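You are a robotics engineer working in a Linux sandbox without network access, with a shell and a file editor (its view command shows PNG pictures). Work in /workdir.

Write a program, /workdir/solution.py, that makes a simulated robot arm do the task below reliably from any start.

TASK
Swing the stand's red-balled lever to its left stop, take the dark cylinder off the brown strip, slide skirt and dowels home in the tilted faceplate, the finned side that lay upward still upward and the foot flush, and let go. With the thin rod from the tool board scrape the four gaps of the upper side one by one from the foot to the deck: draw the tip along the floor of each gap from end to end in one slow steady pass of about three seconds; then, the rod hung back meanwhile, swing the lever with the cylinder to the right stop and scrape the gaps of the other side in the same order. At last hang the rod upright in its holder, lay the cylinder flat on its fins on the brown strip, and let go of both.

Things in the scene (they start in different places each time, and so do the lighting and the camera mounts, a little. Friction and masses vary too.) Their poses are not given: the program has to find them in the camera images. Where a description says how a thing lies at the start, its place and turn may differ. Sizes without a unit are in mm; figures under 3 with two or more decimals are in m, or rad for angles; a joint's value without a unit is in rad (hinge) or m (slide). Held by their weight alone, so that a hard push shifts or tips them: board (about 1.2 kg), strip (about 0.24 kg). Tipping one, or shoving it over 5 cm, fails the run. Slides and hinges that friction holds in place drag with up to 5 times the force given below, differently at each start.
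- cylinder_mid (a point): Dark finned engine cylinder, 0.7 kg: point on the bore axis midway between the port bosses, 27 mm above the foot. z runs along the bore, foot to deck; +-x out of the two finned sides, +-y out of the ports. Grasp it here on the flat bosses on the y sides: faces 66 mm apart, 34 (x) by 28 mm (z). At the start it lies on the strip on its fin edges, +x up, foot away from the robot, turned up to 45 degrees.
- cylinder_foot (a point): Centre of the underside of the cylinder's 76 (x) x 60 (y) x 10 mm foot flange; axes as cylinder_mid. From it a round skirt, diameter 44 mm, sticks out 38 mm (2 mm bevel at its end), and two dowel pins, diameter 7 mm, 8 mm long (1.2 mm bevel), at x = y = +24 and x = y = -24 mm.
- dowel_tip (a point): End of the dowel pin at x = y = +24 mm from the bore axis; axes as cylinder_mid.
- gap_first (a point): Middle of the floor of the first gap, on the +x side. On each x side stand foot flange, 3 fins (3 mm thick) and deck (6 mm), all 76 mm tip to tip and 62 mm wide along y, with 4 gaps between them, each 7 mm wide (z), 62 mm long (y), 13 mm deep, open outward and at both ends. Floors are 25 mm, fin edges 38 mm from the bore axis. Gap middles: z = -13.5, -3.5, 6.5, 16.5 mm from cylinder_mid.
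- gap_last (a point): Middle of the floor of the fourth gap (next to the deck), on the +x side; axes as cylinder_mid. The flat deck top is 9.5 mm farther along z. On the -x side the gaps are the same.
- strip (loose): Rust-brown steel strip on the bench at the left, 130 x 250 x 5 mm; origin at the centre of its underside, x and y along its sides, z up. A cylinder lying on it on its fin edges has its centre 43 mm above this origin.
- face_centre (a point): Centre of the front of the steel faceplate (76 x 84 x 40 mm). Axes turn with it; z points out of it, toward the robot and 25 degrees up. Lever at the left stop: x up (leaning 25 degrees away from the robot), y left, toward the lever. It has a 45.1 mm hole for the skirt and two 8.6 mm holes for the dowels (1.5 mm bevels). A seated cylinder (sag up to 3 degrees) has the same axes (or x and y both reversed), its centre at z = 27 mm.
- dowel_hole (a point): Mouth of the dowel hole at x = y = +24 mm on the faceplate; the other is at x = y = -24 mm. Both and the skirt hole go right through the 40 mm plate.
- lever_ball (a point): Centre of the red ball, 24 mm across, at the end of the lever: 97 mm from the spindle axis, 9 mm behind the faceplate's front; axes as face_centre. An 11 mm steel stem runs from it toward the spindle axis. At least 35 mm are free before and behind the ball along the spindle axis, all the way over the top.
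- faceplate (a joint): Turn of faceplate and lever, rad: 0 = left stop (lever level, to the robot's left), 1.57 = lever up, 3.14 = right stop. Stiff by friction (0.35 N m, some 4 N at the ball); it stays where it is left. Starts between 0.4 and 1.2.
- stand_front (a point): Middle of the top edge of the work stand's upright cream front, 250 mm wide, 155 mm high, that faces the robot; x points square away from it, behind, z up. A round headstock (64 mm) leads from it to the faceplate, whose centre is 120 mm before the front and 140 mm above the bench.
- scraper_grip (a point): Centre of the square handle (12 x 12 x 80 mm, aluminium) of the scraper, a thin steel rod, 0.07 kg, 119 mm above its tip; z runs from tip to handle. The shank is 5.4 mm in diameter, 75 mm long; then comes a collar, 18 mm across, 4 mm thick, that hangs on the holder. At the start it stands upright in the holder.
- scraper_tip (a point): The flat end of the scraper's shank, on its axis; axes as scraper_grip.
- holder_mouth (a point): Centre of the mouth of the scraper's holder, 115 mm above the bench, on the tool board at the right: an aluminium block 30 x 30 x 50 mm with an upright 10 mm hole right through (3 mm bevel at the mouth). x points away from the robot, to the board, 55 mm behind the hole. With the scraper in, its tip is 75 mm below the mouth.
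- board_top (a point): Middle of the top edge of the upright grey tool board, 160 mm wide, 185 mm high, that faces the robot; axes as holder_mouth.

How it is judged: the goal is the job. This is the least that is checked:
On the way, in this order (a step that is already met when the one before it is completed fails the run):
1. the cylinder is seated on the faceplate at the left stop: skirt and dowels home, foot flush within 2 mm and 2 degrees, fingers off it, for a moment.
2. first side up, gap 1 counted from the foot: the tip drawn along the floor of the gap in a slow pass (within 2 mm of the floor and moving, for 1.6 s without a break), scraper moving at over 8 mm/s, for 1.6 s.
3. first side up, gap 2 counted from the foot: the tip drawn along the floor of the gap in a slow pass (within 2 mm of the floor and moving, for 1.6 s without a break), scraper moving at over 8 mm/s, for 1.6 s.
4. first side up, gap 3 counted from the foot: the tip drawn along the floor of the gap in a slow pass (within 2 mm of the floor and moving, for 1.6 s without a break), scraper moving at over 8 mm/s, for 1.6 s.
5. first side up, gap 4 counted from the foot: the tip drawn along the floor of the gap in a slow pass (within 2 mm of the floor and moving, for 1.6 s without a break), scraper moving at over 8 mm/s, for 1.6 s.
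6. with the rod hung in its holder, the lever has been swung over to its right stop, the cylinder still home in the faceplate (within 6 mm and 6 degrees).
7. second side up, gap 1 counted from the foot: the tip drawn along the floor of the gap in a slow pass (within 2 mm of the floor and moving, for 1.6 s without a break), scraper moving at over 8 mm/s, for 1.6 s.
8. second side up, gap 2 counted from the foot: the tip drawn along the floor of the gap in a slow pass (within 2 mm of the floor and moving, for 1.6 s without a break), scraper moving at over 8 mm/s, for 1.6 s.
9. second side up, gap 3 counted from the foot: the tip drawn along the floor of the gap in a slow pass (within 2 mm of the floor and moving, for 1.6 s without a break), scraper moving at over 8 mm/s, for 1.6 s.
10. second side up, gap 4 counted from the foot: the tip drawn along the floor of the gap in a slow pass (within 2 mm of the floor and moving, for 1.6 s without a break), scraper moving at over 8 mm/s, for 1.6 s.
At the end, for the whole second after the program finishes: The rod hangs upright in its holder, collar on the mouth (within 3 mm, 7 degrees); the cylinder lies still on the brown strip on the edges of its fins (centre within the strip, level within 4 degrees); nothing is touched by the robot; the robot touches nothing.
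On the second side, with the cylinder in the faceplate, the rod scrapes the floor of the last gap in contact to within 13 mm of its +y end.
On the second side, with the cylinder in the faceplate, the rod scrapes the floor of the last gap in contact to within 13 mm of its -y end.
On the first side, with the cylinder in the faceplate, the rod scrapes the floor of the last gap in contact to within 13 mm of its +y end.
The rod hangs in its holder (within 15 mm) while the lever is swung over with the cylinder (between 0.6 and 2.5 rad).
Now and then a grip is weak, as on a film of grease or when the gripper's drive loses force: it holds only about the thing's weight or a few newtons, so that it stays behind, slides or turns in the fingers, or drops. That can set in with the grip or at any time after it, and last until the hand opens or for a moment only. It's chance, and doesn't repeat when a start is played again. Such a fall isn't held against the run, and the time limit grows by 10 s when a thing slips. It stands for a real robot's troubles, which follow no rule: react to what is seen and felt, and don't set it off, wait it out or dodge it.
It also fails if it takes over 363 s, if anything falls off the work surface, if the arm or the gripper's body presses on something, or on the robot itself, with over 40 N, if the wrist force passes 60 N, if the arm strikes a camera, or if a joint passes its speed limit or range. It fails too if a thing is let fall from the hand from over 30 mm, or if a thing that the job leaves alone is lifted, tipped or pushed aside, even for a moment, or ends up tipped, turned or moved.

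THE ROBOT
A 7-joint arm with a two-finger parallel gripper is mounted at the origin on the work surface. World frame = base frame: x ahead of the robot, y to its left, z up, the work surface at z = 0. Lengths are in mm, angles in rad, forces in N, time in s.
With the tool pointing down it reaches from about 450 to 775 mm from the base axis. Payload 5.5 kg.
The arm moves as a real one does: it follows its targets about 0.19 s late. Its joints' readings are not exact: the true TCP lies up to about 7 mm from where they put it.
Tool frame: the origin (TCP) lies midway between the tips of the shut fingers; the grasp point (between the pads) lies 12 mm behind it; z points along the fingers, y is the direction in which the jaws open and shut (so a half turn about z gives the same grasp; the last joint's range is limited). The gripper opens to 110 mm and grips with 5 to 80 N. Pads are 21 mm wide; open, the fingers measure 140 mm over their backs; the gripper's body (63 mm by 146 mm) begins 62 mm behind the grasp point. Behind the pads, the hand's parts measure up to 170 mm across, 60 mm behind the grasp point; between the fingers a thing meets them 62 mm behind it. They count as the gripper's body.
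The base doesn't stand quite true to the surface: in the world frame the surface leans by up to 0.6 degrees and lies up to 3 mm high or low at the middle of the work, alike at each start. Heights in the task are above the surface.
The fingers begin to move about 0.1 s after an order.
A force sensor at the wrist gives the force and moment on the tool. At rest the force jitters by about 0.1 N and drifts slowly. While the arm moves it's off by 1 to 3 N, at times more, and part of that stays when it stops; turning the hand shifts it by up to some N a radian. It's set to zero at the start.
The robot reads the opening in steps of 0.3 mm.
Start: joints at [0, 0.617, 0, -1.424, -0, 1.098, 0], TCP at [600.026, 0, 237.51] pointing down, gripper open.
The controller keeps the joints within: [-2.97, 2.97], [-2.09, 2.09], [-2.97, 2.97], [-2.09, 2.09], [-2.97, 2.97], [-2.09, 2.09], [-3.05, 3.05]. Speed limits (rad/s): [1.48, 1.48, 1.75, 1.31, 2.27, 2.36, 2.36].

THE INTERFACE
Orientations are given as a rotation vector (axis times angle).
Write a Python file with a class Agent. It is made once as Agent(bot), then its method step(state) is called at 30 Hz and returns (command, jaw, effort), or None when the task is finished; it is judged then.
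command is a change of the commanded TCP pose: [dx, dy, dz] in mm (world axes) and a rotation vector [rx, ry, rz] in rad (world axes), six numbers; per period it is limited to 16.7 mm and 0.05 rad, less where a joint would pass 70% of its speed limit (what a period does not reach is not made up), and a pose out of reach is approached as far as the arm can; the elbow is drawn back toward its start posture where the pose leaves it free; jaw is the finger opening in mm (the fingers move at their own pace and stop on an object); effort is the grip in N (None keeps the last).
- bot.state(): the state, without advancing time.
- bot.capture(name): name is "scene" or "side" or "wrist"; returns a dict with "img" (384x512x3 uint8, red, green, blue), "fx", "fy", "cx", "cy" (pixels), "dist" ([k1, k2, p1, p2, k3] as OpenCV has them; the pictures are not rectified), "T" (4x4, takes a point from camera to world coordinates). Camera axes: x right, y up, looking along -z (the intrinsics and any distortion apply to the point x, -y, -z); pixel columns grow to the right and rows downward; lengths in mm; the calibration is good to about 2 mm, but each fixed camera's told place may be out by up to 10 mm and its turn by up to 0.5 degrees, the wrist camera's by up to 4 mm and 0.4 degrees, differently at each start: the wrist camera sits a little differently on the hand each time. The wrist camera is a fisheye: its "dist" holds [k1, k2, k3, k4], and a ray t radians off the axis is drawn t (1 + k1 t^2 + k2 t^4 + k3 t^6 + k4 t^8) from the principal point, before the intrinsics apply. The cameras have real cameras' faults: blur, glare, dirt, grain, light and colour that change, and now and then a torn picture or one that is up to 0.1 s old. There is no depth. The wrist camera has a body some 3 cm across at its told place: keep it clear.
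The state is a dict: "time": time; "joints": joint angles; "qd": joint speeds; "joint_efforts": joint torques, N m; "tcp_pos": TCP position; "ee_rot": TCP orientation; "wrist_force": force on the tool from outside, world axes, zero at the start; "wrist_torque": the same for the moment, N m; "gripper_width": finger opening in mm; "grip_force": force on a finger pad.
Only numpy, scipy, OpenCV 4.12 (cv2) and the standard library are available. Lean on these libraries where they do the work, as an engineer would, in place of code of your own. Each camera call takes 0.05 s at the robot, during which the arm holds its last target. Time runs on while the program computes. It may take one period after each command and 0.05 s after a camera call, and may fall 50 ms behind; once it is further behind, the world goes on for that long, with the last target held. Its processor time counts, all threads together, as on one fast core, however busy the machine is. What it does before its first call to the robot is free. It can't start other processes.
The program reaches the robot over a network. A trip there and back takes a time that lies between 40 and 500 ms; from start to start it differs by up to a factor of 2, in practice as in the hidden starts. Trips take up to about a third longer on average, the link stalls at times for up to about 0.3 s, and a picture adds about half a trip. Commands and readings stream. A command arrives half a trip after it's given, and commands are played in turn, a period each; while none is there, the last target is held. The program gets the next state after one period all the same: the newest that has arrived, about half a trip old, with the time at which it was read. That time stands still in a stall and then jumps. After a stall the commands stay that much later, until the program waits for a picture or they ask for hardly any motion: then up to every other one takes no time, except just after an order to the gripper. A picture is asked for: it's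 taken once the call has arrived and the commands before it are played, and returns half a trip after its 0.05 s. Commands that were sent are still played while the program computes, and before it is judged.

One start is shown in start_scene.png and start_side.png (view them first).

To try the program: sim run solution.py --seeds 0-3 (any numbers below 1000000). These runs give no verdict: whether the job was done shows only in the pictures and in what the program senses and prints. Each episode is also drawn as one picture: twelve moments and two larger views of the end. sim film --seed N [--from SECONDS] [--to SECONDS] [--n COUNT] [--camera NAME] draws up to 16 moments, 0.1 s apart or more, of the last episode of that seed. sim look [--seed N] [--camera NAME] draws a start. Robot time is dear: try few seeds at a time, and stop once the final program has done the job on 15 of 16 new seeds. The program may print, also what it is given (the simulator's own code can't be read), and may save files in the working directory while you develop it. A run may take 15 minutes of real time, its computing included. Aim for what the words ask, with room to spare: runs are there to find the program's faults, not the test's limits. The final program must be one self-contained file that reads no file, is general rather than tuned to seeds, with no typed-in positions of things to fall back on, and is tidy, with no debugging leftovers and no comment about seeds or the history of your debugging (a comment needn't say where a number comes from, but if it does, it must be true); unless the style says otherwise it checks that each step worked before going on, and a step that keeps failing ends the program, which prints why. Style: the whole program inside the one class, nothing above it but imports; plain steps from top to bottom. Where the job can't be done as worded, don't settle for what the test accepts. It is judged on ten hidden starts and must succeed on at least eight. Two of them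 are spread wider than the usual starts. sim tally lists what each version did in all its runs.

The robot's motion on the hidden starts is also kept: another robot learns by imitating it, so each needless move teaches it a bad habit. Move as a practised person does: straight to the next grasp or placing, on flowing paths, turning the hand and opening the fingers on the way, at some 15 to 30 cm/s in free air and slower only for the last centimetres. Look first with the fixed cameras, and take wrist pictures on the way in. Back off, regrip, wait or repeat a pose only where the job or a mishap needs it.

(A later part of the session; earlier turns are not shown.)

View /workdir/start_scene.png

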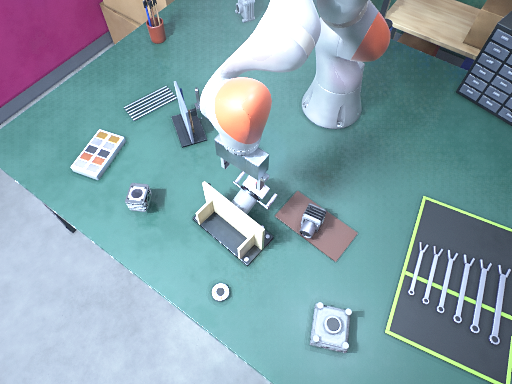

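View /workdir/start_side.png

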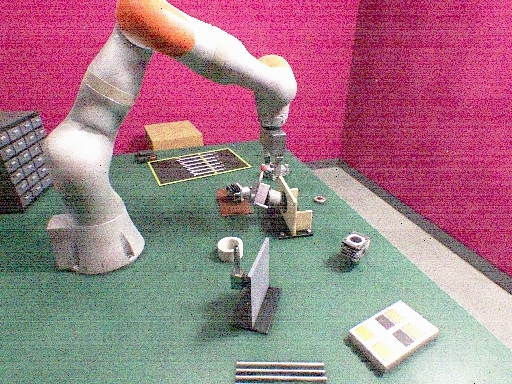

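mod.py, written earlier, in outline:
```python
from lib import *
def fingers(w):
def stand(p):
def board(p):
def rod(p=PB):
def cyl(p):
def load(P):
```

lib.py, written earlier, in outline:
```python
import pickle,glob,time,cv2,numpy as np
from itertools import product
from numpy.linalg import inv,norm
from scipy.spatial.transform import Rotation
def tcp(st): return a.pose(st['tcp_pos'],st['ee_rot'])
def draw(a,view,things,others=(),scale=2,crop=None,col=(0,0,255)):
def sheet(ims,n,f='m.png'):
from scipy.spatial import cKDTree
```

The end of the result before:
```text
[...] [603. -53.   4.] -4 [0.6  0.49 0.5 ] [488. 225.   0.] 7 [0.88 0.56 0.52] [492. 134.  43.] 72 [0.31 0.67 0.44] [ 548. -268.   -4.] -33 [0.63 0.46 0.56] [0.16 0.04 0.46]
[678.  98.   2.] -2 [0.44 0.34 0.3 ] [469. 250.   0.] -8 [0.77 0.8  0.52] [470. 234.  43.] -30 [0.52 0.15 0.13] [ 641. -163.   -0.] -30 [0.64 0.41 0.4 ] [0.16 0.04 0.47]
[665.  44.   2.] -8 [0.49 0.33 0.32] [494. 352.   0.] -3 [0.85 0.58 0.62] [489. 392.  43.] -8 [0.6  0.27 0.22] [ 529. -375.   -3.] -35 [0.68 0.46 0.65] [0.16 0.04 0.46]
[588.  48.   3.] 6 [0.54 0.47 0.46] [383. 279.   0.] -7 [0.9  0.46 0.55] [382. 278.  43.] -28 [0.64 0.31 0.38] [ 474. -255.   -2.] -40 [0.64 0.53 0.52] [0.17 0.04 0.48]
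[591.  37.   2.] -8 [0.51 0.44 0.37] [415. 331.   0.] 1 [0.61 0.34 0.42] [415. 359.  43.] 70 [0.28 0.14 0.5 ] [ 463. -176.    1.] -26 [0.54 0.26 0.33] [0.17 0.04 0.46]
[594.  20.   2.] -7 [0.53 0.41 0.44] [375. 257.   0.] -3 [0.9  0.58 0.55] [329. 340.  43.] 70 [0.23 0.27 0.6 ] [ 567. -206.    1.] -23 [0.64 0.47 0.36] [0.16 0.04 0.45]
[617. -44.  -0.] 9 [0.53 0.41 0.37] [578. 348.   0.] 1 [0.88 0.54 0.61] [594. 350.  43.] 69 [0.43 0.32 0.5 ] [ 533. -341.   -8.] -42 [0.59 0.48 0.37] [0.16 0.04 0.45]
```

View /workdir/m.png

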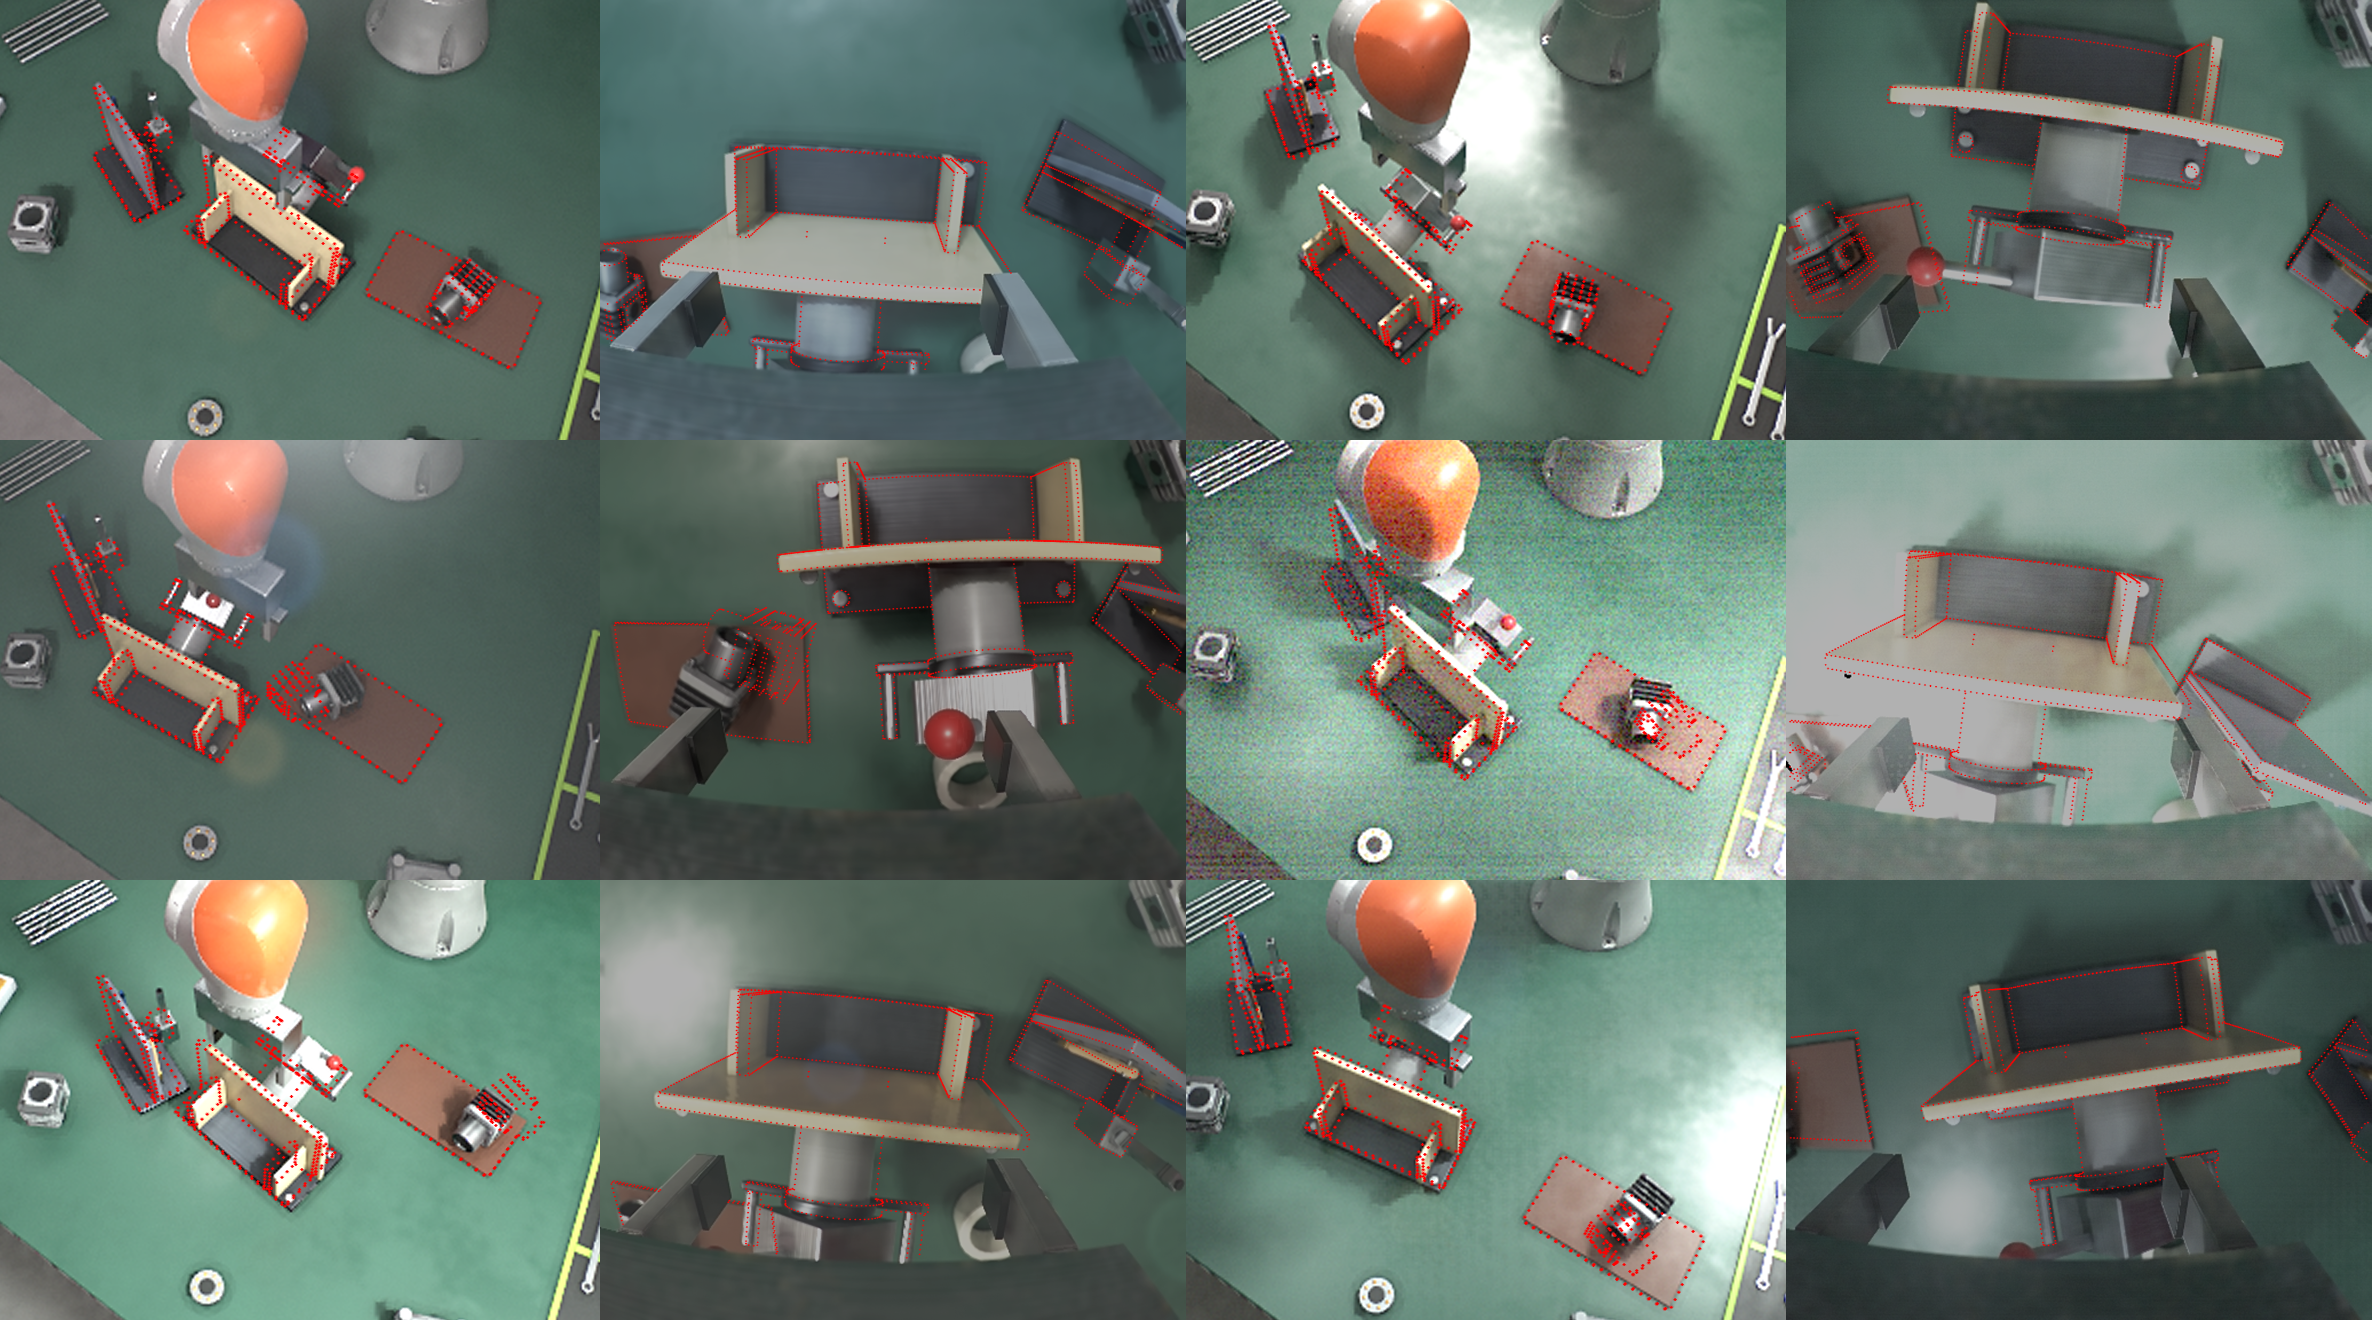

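```bash
cd /workdir; cat > t3.py <<'E'
from mod import *
cv2.setNumThreads(1)
D=[load(pickle.load(open(f,'rb'))[0]) for f in sorted(glob.glob('d/s*.pkl'))]
I=pickle.load(open('d/init.pk','rb'))
def red(v):
    r,g,b=cv2.split(v['smooth']);return (r-g-1.5*abs(g-b))/(r+g+b+60)
G=[];GB=[]
for V,(T,U,W,X) in zip(D,I):
    th=np.arange(-.1,3.25,.02);p=a.apply(T@FACE,np.column_stack([97*np.sin(th),97*np.cos(th),th*0-9]));sc=0
    for v in V[:3]:
        px=a.project(v,p);m=cv2.blur(np.maximum(red(v),0),(5,5) if v['fixed'] else (21,21));sc=sc+a.inside(px)*cv2.remap(m,px[None].astype(np.float32),None,1)[0]
    t=th[sc.argmax()];print(round(t,2),round(sc.max(),2),end='; ')
    W_=[v for v in V if not v['fixed']]
    for v in W_:
        G.append(dict(views=[v],sigma=np.array([5,5,3,.008,.008,.02,.1]),place=lambda S,q,T=T,t=t:[(S[0],a.nudged(T,q)),(S[1],a.nudged(T,q)@FACE@Rz(-t-q[6]))]))
        if a.inside(a.project(v,a.apply(X,[[50,0,100]])),40)[0]: GB.append(dict(views=[v],sigma=np.array([8,8,4,.008,.008,.04]),place=lambda S,q,X=X:[(S,a.nudged(X,q))]))
free=[k for k in PS if k not in('fy','fz','fx','fw','f0','fd','ball','br_','bz_','stem','hr')]
P=bundle(a,G,stand,PS,free,3,8,reach=12);print({k:round(float(v),1) for k,v in P.items()})
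P2=bundle(a,GB,board,PB,['x1','b0','b1','by','bz','ay','az0','az1'],5,8,reach=14);print({k:round(float(v),1) for k,v in P2.items()})
P3=bundle(a,G,stand,P,free+['fy','fz','fx','fw','f0','fd','ball','br_','bz_','stem','hr'],1,4,reach=4)
sheet([draw(a,g['views'][0],g['place'](stand(P),g['q'])) for g in (G[-3],G[-8])]+[draw(a,g['views'][0],g['place'](board(P2),g['q'])) for g in (GB[-1],GB[-3])],2)
E
OMP_NUM_THREADS=1 python3 t3.py
```

View /workdir/m.png

```text
0.54 0.22; 0.66 0.49; 1.22 0.51; 0.9 0.32; 1.22 0.32; 0.8 0.52; 0.94 0.49; 0.96 0.28; 0.72 0.17; 0.44 0.51; 0.56 0.54; 0.7 0.25; 1.02 0.33; 0.66 0.36; 1.14 0.43; 0.72 0.25; 0.62 0.45; 0.84 0.35; 0.86 0.59; 0.42 0.39; 0.38 0.44; 0.78 0.27; 0.62 0.51; 1.06 0.2; 1.04 0.16; 0.76 0.27; 0.36 0.18; 0 score 0.572 0.44
1 score 0.639 0.43
2 score 0.661 0.4
3 score 0.664 0.4
4 score 0.666 0.39
5 score 0.668 0.39
6 score 0.669 0.38
7 score 0.67 0.38
b0=-49.57(0.14), b1=78.03(0.16), by=124.55(0.18), bz=11.82(0.46), ft=11.22(0.06), r0=81.82(0.14), r1=89.75(0.19), rx=78.70(0.19), rz=95.07(0.39), bx=-35.71(0.19), bty=110.22(0.27), br=7.04(0.13), bh=17.18(0.79), c0=-52.84(0.10), c1=-44.88(0.10), cr=37.00(0.18), px=-12.42(0.40), py=68.59(0.11), pr=3.96(0.09), pz=-1.64(0.20), kx0=-15.90(0.82), kx1=-9.62(0.49), ky=75.56(0.30), kz0=-54.24(0.13), kz1=-48.17(0.12), hole=23.66(0.48)
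{'b0': -49.6, 'b1': 78.0, 'by': 124.6, 'bz': 11.8, 'ft': 11.2, 'fy': 125.0, 'fz': 155.0, 'r0': 81.8, 'r1': 89.8, 'rx': 78.7, 'rz': 95.1, 'bx': -35.7, 'bty': 110.2, 'br': 7.0, 'bh': 17.2, 'hr': 32.0, 'c0': -52.8, 'c1': -44.9, 'cr': 37.0, 'px': -12.4, 'py': 68.6, 'pr': 4.0, 'pz': -1.6, 'kx0': -15.9, 'kx1': -9.6, 'ky': 75.6, 'kz0': -54.2, 'kz1': -48.2, 'fx': 38.0, 'fw': 42.0, 'fd': -40.0, 'f0': 0.0, 'hole': 23.7, 'ball': 12.0, 'br_': 97.0, 'bz_': -9.0, 'stem': 5.5}
0 score 0.658 0.52
1 score 0.722 0.55
2 score 0.746 0.56
3 score 0.749 0.56
4 score 0.75 0.56
5 score 0.751 0.56
6 score 0.751 0.56
7 score 0.751 0.56
x1=63.95(0.16), b0=6.63(0.28), b1=102.90(0.32), by=79.01(0.27), bz=9.13(0.64), ay=6.00(0.27), az0=70.97(0.88), az1=99.50(0.56)
{'x0': 55.0, 'x1': 64.0, 'y': 80.0, 'z': 185.0, 'b0': 6.6, 'b1': 102.9, 'by': 79.0, 'bz': 9.1, 'h': 15.0, 'hz': 65.0, 'ay': 6.0, 'az0': 71.0, 'az1': 99.5, 'hw': 6.0, 'top': 199.0, 'mz': 115.0}
0 score 0.672 0.39
1 score 0.688 0.41
2 score 0.7 0.42
3 score 0.712 0.44
b0=-49.71(0.13), b1=78.52(0.15), by=124.66(0.18), bz=10.20(0.39), ft=11.20(0.06), r0=83.89(0.14), r1=92.60(0.16), rx=79.20(0.18), rz=94.35(0.33), bx=-35.65(0.18), bty=110.07(0.23), br=6.99(0.12), bh=17.58(0.60), c0=-52.72(0.12), c1=-44.82(0.12), cr=36.81(0.16), px=-11.99(0.36), py=68.41(0.12), pr=3.83(0.08), pz=-1.60(0.20), kx0=-16.15(0.62), kx1=-10.78(0.43), ky=75.42(0.27), kz0=-54.40(0.14), kz1=-48.22(0.12), hole=23.55(0.41), fy=124.03(0.19), fz=153.40(0.27), fx=37.76(0.13), fw=41.74(0.12), f0=0.03(0.12), fd=-39.67(0.10), ball=11.52(0.06), br_=97.18(0.16), bz_=-8.65(0.12), stem=5.42(0.08), hr=31.97(0.07)
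```

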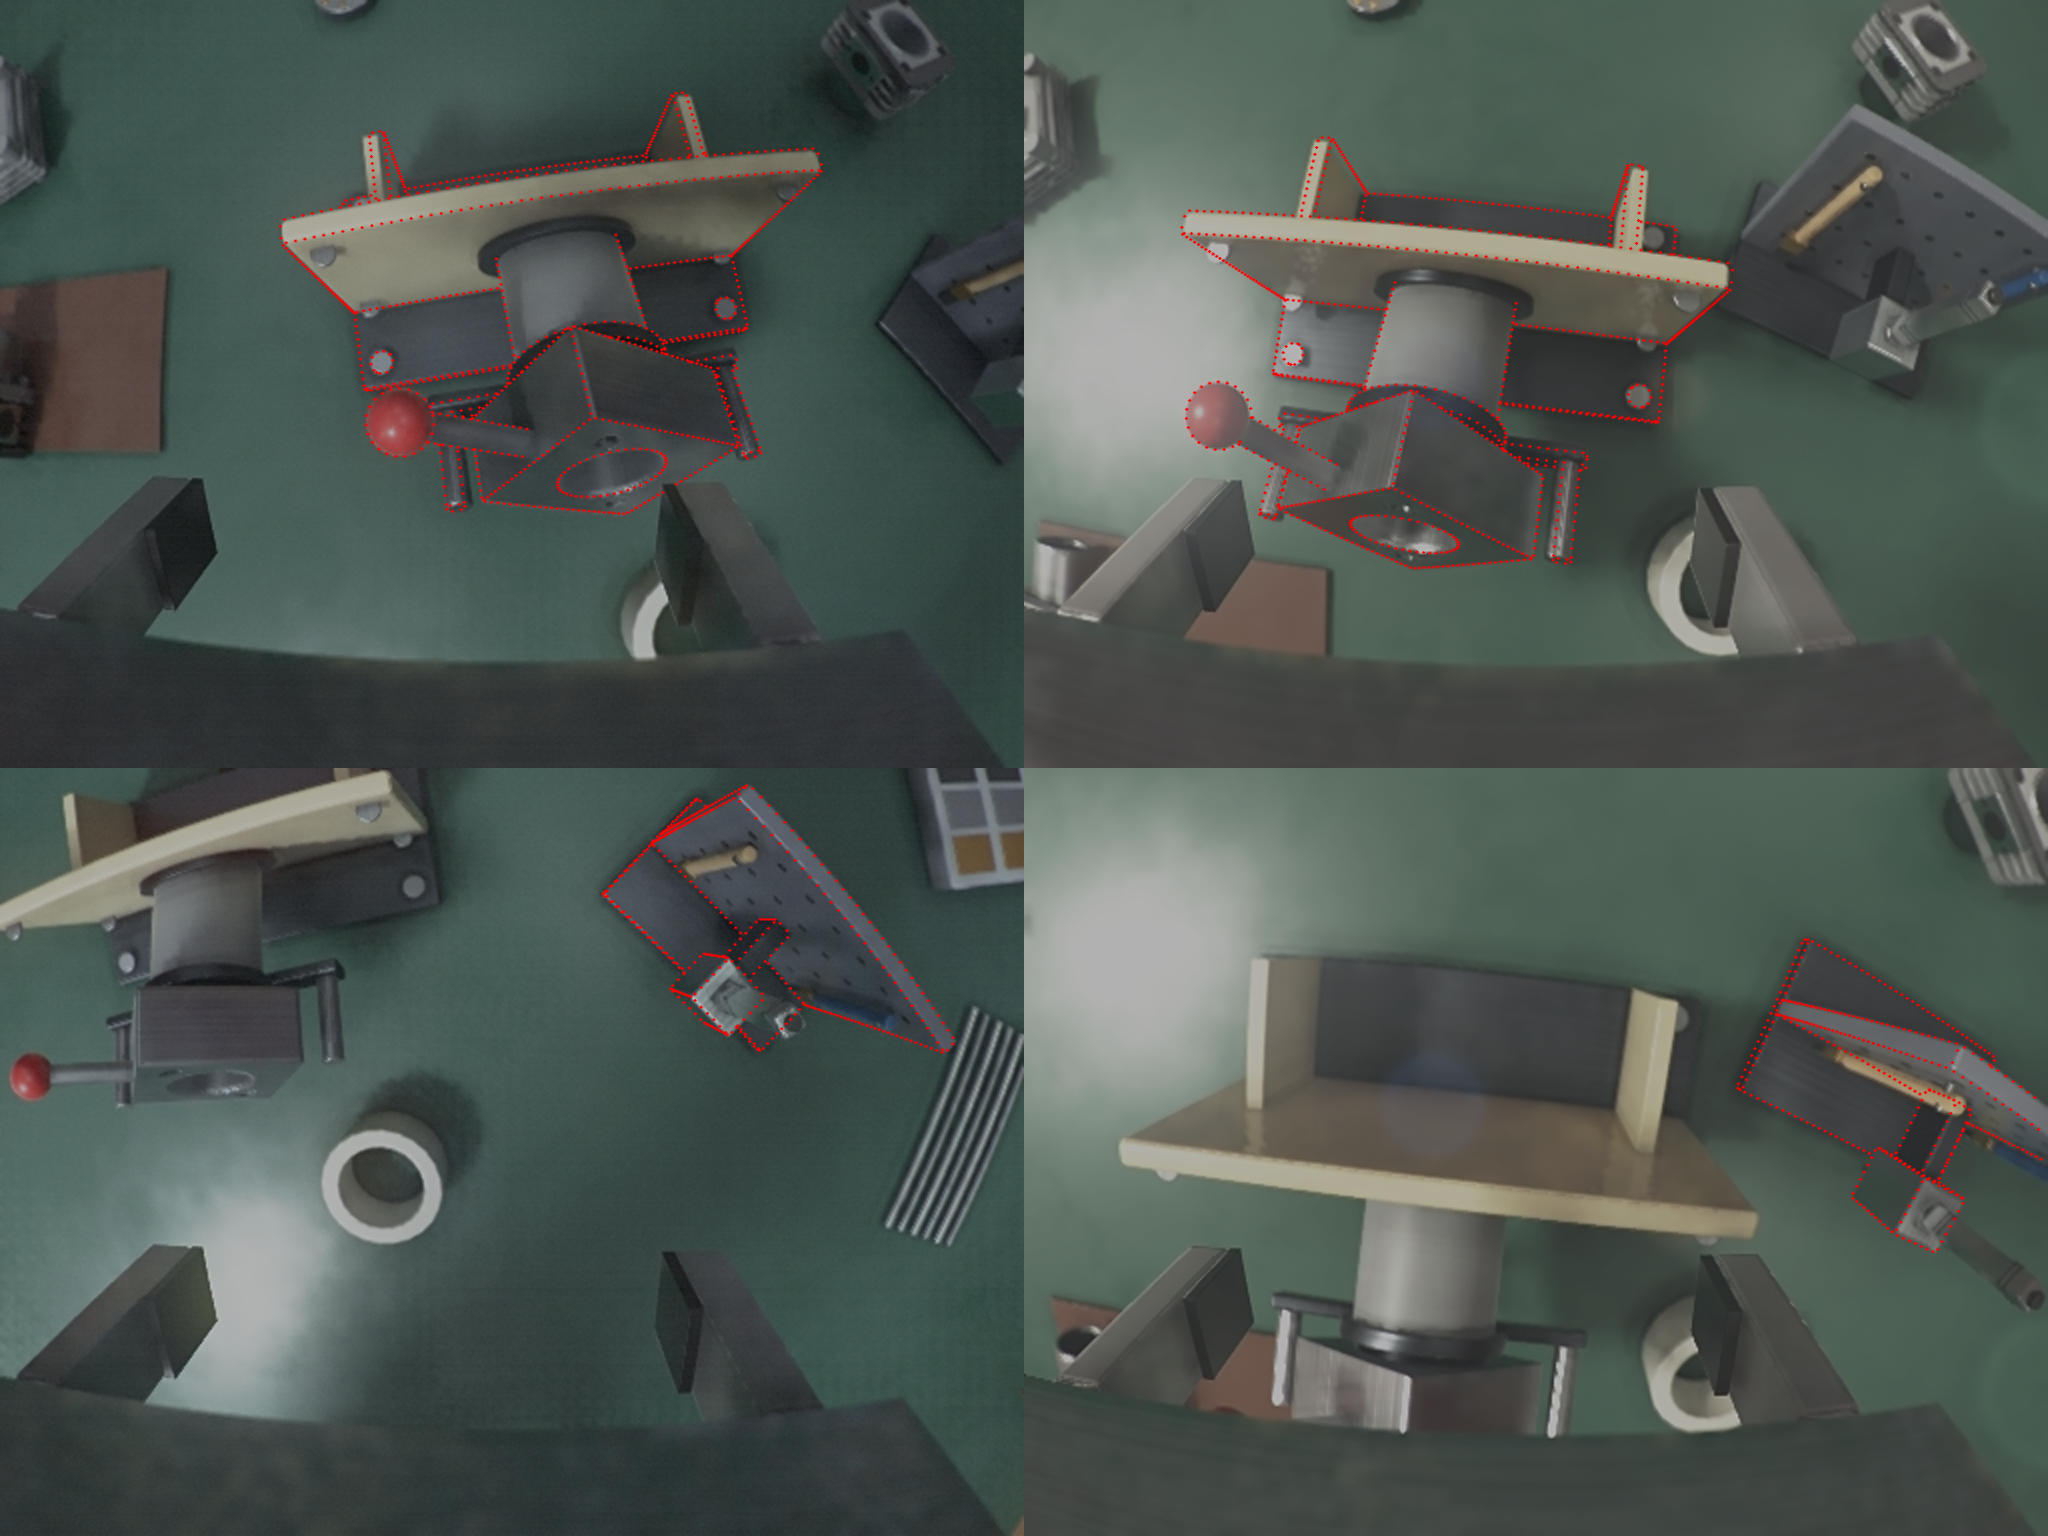

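```bash
cd /workdir; cat > t4.py <<'E'
from mod import *
cv2.setNumThreads(1)
D=[load(pickle.load(open(f,'rb'))[0]) for f in sorted(glob.glob('d/s*.pkl'))]
I=pickle.load(open('d/init.pk','rb'));C=cyl(PC)
ims=[];out=[]
for V,(T,_,_,_) in zip(D,I):
    sc,si,wr=V[:3];t=time.process_time()
    r,g,b=cv2.split(cv2.GaussianBlur(sc['smooth'],(0,0),1));m=np.clip((r-np.maximum(g,b*.9)-abs(g-b))/(r+g+b+60)*1500,0,60)
    br={k:v for k,v in sc.items() if isinstance(k,str)};br.update(smooth=cv2.merge([m]*3),grain=2.)
    c=a.scan([br],STRIP,[Rz(t) for t in np.radians(np.arange(-40,41,5))],a.grid((300,760),(100,520),12),12,3);r2=[]
    for U in c:
        q,s,_=a.fit([br,sc],lambda q:[(STRIP,U@a.pose((q[0],q[1],0),(0,0,q[2])))],[8,8,.05],reach=6);r2.append((s,U@a.pose((q[0],q[1],0),(0,0,q[2]))))
    s,U=max(r2,key=lambda x:x[0])
    c=a.scan([sc],C,[Rz(t)@LIE for t in np.radians(np.arange(-60,61,10))],a.apply(U,a.grid((-50,50),(-110,110),4)),4,6);r3=[]
    for W in c:
        f=lambda q:a.pose(q[:3])@W@a.pose(r=(q[3],0,0))
        q,s,_=a.fit([sc],lambda q:[(C,f(q))],[5,5,1,.1],reach=4);r3.append((s,f(q)))
    W=max(r3,key=lambda x:x[0])[1]
    print(*[f'{M[:3,3].round()} {np.degrees(np.arctan2(-M[0,1],M[1,1])):.0f} {np.array([x[0] for x in rr])}' for M,rr in((U,r2),(W,r3))],round(time.process_time()-t,2),(inv(U)@W)[:2,3].round(),(inv(T)@W)[:2,3].round())
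    ims.append(draw(a,sc,[(STRIP,U),(C,W)],scale=3,crop=(300,260)));out.append((U,W))
sheet(ims,6);pickle.dump(out,open('d/init2.pk','wb'))
E
OMP_NUM_THREADS=1 python3 t4.py
```

View /workdir/m.png

```text
[469. 316.   0.] 5 [0.87 0.5  0.59] [468. 325.  43.] -11 [0.67 0.75 0.58 0.21 0.64 0.18] 0.24 [-0. 10.] [-114.  297.]
[502. 268.   0.] 8 [0.76 0.47 0.47] [528. 252.  43.] 19 [0.72 0.61 0.57 0.53 0.35 0.41] 0.23 [ 23. -19.] [-177.  250.]
[536. 197.   0.] -3 [0.83 0.52 0.45] [542. 164.  43.] -29 [0.62 0.27 0.22 0.22 0.56 0.26] 0.21 [  8. -32.] [-112.  248.]
[509. 320.   0.] -1 [0.68 0.49 0.45] [479. 266.  43.] 2 [0.55 0.58 0.64 0.57 0.58 0.58] 0.2 [-29. -54.] [-236.   89.]
[444. 257.   0.] 4 [0.67 0.46 0.39] [415. 230.  43.] -31 [0.43 0.57 0.48 0.38 0.46 0.5 ] 0.2 [-31. -25.] [-266.  211.]
[406. 290.   0.] -1 [0.7  0.5  0.47] [388. 342.  43.] 2 [0.58 0.65 0.54 0.56 0.45 0.55] 0.21 [-20.  52.] [-324.  250.]
[405. 241.   0.] 4 [0.54 0.36 0.38] [420. 240.  43.] -21 [0.33 0.67 0.25 0.61 0.32 0.63] 0.2 [14. -2.] [-293.  176.]
[579. 350.   0.] -8 [0.69 0.42 0.42] [564. 382.  43.] -41 [0.56 0.56 0.26 0.52 0.45 0.27] 0.22 [-19.  30.] [-11. 352.]
[522. 260.   0.] 7 [0.7  0.42 0.47] [503. 251.  43.] -19 [0.55 0.2  0.25 0.56 0.24 0.17] 0.2 [-21.  -6.] [-94. 259.]
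[420. 267.   0.] -7 [0.74 0.46 0.42] [421. 236.  43.] -17 [0.57 0.51 0.55 0.26 0.42 0.2 ] 0.2 [  4. -30.] [-237.  166.]
[453. 303.   0.] -7 [0.64 0.42 0.39] [459. 252.  43.] -10 [0.41 0.41 0.35 0.47 0.43 0.39] 0.21 [ 13. -49.] [-267.  248.]
[521. 326.   0.] -8 [0.81 0.5  0.47] [505. 327.  43.] -11 [0.68 0.61 0.69 0.66 0.66 0.57] 0.19 [-16.  -1.] [-91. 388.]
[449. 279.   0.] 1 [0.69 0.49 0.47] [422. 265.  43.] 32 [0.72 0.59 0.64 0.54 0.56 0.52] 0.19 [-27. -14.] [-111.  307.]
[493. 203.   0.] 3 [0.8  0.54 0.48] [509. 172.  43.] -11 [0.7  0.65 0.52 0.58 0.56 0.57] 0.19 [ 14. -32.] [-132.  224.]
[478. 313.   0.] -1 [0.69 0.47 0.44] [447. 283.  43.] 29 [0.64 0.53 0.56 0.48 0.58 0.52] 0.2 [-30. -31.] [-243.  159.]
[516. 267.   0.] 4 [0.81 0.53 0.47] [503. 276.  43.] 40 [0.62 0.33 0.63 0.6  0.29 0.34] 0.2 [-13.  10.] [-60. 325.]
[470. 235.   0.] 5 [0.75 0.51 0.42] [439. 225.  43.] -19 [0.69 0.57 0.23 0.21 0.24 0.19] 0.2 [-31.  -8.] [-260.  207.]
[374. 344.   0.] 6 [0.78 0.6  0.54] [396. 263.  43.] 1 [0.63 0.59 0.59 0.61 0.57 0.6 ] 0.2 [ 13. -83.] [-277.  266.]
[555. 334.   0.] 0 [0.67 0.44 0.43] [548. 360.  43.] 9 [0.4  0.46 0.37 0.39 0.37 0.38] 0.2 [-8. 26.] [-125.  319.]
[528. 295.   0.] 5 [0.82 0.55 0.53] [493. 283.  43.] 0 [0.66 0.61 0.7  0.59 0.57 0.17] 0.19 [-36.  -8.] [-161.  319.]
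[487. 224.   0.] 7 [0.81 0.5  0.48] [490. 220.  43.] -21 [0.19 0.23 0.66 0.58 0.56 0.18] 0.2 [ 2. -5.] [-129.  265.]
[468. 248.   0.] -7 [0.67 0.39 0.39] [468. 236.  43.] -30 [0.56 0.3  0.29 0.3  0.58 0.5 ] 0.2 [  1. -12.] [-215.  130.]
[493. 352.   0.] -3 [0.83 0.55 0.52] [484. 390.  43.] -9 [0.67 0.57 0.6  0.59 0.54 0.46] 0.19 [-11.  38.] [-225.  319.]
[381. 278.   0.] -6 [0.74 0.44 0.44] [391. 275.  43.] -29 [0.7  0.54 0.55 0.47 0.6  0.56] 0.2 [10. -2.] [-170.  247.]
[415. 331.   0.] 1 [0.65 0.44 0.44] [407. 326.  43.] 22 [0.51 0.48 0.41 0.43 0.36 0.39] 0.2 [-8. -4.] [-221.  261.]
[374. 256.   0.] -4 [0.7  0.53 0.56] [382. 327.  43.] -10 [0.56 0.6  0.5  0.52 0.55 0.5 ] 0.2 [ 3. 71.] [-246.  280.]
[571. 348.   0.] 1 [0.68 0.45 0.39] [542. 368.  43.] -9 [0.64 0.69 0.58 0.61 0.58 0.56] 0.21 [-29.  20.] [ -7. 418.]
```

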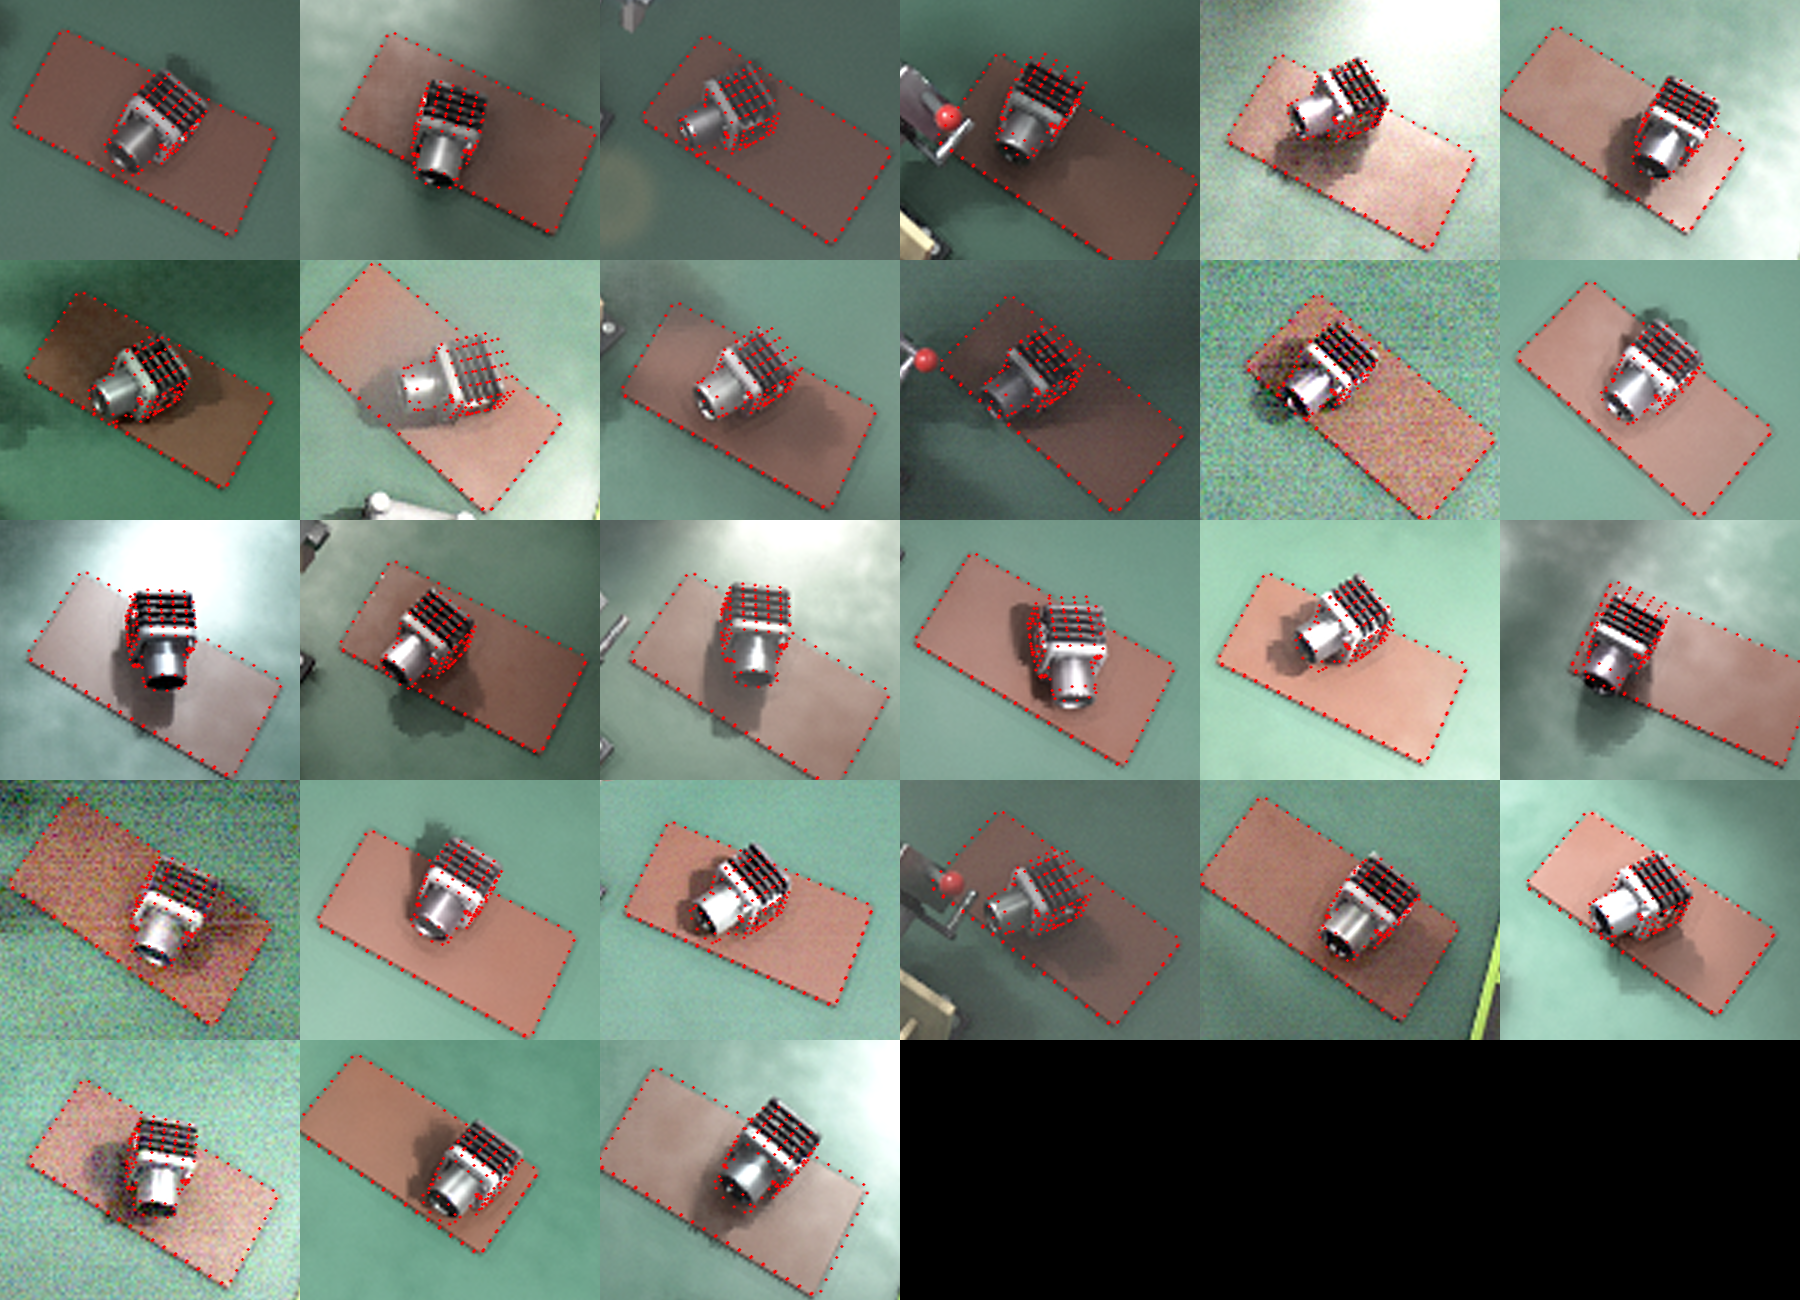

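```bash
cd /workdir; python3 - <<'E'
from lib import *
for f in sorted(glob.glob('d/survey*'))[::2]:
    P,L=pickle.load(open(f,'rb'))
    for i,s in enumerate(L[:80]):
        t=min(i/60,1);u=t**3*(10-15*t+6*t*t)
        if i%4==0 or i>58:print(i,s['time'],round(600.03-150*u,2),s['tcp_pos'],s['wrist_force'],round(abs(s['qd']).max(),3))
    print([round(c['st']['time'],3) for c in P]); F=np.array([s['wrist_force'] for s in L]);print(abs(F).max(0))
E
```

```text
0 0.0 600.03 [600.03   0.   237.51] [0. 0. 0.] 0.005
4 0.675 599.63 [600.03  -0.   237.51] [-0.03  0.07  0.12] 0.003
8 0.8 597.15 [600.    -0.   237.51] [-0.1   0.1   0.19] 0.003
12 0.9333 591.34 [599.35   0.   237.6 ] [ 0.25 -0.01 -0.47] 0.037
16 1.0667 581.75 [596.74   0.   237.95] [ 0.44  0.58 -0.03] 0.1
20 1.2083 568.55 [590.73   0.   238.89] [ 0.99  0.62 -0.35] 0.192
24 1.3417 552.41 [581.36   0.   240.33] [ 0.19  0.35 -0.95] 0.278
28 1.475 534.38 [568.53   0.   242.3 ] [0.48 0.2  0.06] 0.35
32 1.6 515.68 [553.88   0.   244.54] [0.33 0.87 0.08] 0.393
36 1.7333 497.65 [536.38   0.   247.22] [ 0.73  0.66 -0.17] 0.415
40 1.8667 481.51 [518.08  -0.   249.99] [ 0.44 -0.09  0.05] 0.402
44 2.0 468.31 [500.27  -0.   252.67] [-0.09 -0.12  0.13] 0.366
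48 2.1333 458.72 [484.16  -0.   255.06] [-0.69  0.2   0.33] 0.313
52 2.2667 452.91 [470.78  -0.   257.03] [-0.62  0.4   0.52] 0.24
56 2.4 450.43 [460.83  -0.   258.47] [-0.52  0.11 -0.42] 0.162
59 2.5083 450.04 [455.43  -0.   259.25] [-0.85 -0.26 -0.51] 0.104
60 2.5417 450.03 [454.23  -0.   259.42] [-1.04 -0.08  0.02] 0.089
61 2.575 450.03 [453.23  -0.   259.56] [-0.44 -0.03  0.1 ] 0.07
62 2.6 450.03 [452.64   0.   259.67] [-0.37 -0.14  0.05] 0.062
63 2.6417 450.03 [451.82  -0.   259.79] [-0.22  0.08 -0.28] 0.048
64 2.6667 450.03 [451.42  -0.   259.83] [-0.23  0.07 -0.17] 0.037
65 2.7 450.03 [451.01  -0.   259.87] [-0.15  0.32 -0.31] 0.028
66 2.7333 450.03 [450.72   0.   259.92] [-0.05  0.24 -0.38] 0.019
67 2.775 450.03 [450.46  -0.   259.94] [ 0.08  0.01 -0.47] 0.012
68 2.8083 450.03 [450.33   0.   259.96] [ 0.02  0.11 -0.07] 0.009
69 2.8333 450.03 [450.25   0.   259.97] [ 0.07  0.1  -0.07] 0.008
70 2.875 450.03 [450.16  -0.   259.98] [ 0.04 -0.06 -0.28] 0.005
71 2.9083 450.03 [450.11   0.   259.99] [ 0.07 -0.15 -0.09] 0.004
72 2.9417 450.03 [450.08  -0.   259.99] [ 0.27  0.13 -0.2 ] 0.003
73 3.5417 450.03 [450.  -0. 260.] [ 0.13  0.01 -0.13] 0.002
74 3.5833 450.03 [450.  -0. 260.] [ 0.16 -0.08 -0.11] 0.002
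75 3.6083 450.03 [450.  -0. 260.] [-0.01  0.1  -0.17] 0.002
76 3.65 450.03 [450.   0. 260.] [ 0.1   0.13 -0.09] 0.002
77 3.6833 450.03 [450.  -0. 260.] [ 0.15  0.17 -0.12] 0.002
78 3.7167 450.03 [450.  -0. 260.] [ 0.08  0.21 -0.24] 0.004
79 3.75 450.03 [450.  -0. 260.] [ 0.2   0.08 -0.28] 0.004
[0.15, 0.35, 0.533, 3.133, 3.325, 3.517, 6.1, 6.292, 6.492, 9.075, 9.275, 9.45, 12.067, 12.267, 12.458]
[1.78 3.05 2.04]
0 0.0 600.03 [600.02   0.   237.51] [0. 0. 0.] 0.003
4 0.85 599.63 [600.03   0.   237.51] [-0.04  0.04  0.15] 0.003
8 0.9833 597.15 [600.02  -0.   237.51] [-0.04  0.03 -0.03] 0.002
12 1.1167 591.34 [599.69   0.   237.55] [ 0.15 -0.08 -0.05] 0.021
16 1.25 581.75 [597.86  -0.   237.81] [0.52 0.02 0.11] 0.078
20 1.375 568.55 [593.69   0.   238.44] [0.81 0.46 0.32] 0.153
24 1.5167 552.41 [585.3    0.   239.72] [ 0.6  -0.27  0.14] 0.249
28 1.6417 534.38 [574.54   0.01 241.37] [-0.06  1.23 -0.46] 0.32
32 1.7833 515.68 [559.    -0.   243.76] [-0.23  0.49  0.32] 0.38
36 1.9083 497.65 [543.11   0.   246.2 ] [0.83 0.54 0.68] 0.406
40 2.05 481.51 [523.81   0.   249.13] [-0.05  0.37  0.25] 0.407
44 2.1833 468.31 [505.71   0.   251.85] [ 0.61  0.84 -0.38] 0.382
48 2.3167 458.72 [488.94  -0.   254.35] [0.58 0.45 0.48] 0.332
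52 2.45 452.91 [474.62  -0.01 256.47] [-0.42 -0.48  0.28] 0.262
56 2.5833 450.43 [463.55   0.   258.08] [-0.21  0.74  0.03] 0.189
59 2.675 450.04 [458.05  -0.   258.88] [-0.06 -0.04  0.54] 0.134
60 2.7167 450.03 [456.11  -0.   259.15] [-0.22 -0.2   0.31] 0.114
61 2.7417 450.03 [455.11  -0.   259.29] [-0.58 -0.2   0.57] 0.099
62 2.7833 450.03 [453.71  -0.   259.5 ] [-0.31  0.32  0.67] 0.078
63 2.8083 450.03 [453.02  -0.01 259.59] [-0.4   0.14  0.37] 0.068
64 2.85 450.03 [452.14  -0.   259.76] [-0.03  0.13  0.18] 0.056
65 2.8833 450.03 [451.55   0.   259.82] [-0.51  0.33  0.16] 0.04
66 2.9083 450.03 [451.2   -0.   259.86] [-0.32 -0.02 -0.02] 0.033
67 2.95 450.03 [450.79  -0.   259.91] [-0.37  0.08 -0.02] 0.02
68 2.9833 450.03 [450.56  -0.   259.93] [-0.29  0.17 -0.07] 0.016
69 3.0167 450.03 [450.4   -0.   259.96] [-0.03  0.18 -0.07] 0.011
70 3.05 450.03 [450.28  -0.   259.98] [-0.03 -0.   -0.03] 0.007
71 3.0833 450.03 [450.2   -0.   259.98] [ 0.12  0.02 -0.04] 0.007
72 3.1167 450.03 [450.14   0.   259.99] [0.13 0.13 0.08] 0.004
73 3.9417 450.03 [450.   0. 260.] [0.11 0.17 0.02] 0.004
74 3.975 450.03 [450.  -0. 260.] [0.03 0.19 0.08] 0.003
75 4.0083 450.03 [450.  -0. 260.] [ 0.02  0.35 -0.06] 0.002
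76 4.0417 450.03 [450.   0. 260.] [-0.03  0.24  0.07] 0.003
77 4.075 450.03 [450.   0. 260.] [ 0.1   0.14 -0.11] 0.002
78 4.1083 450.03 [450.01  -0.   260.  ] [0.3  0.2  0.02] 0.002
79 4.1417 450.03 [450.   0. 260.] [0.04 0.26 0.07] 0.002
[0.192, 0.458, 0.717, 3.383, 3.65, 3.908, 6.567, 6.833, 7.092, 9.758, 10.017, 10.275, 12.942, 13.2, 13.458]
[2.02 3.71 2.47]
```

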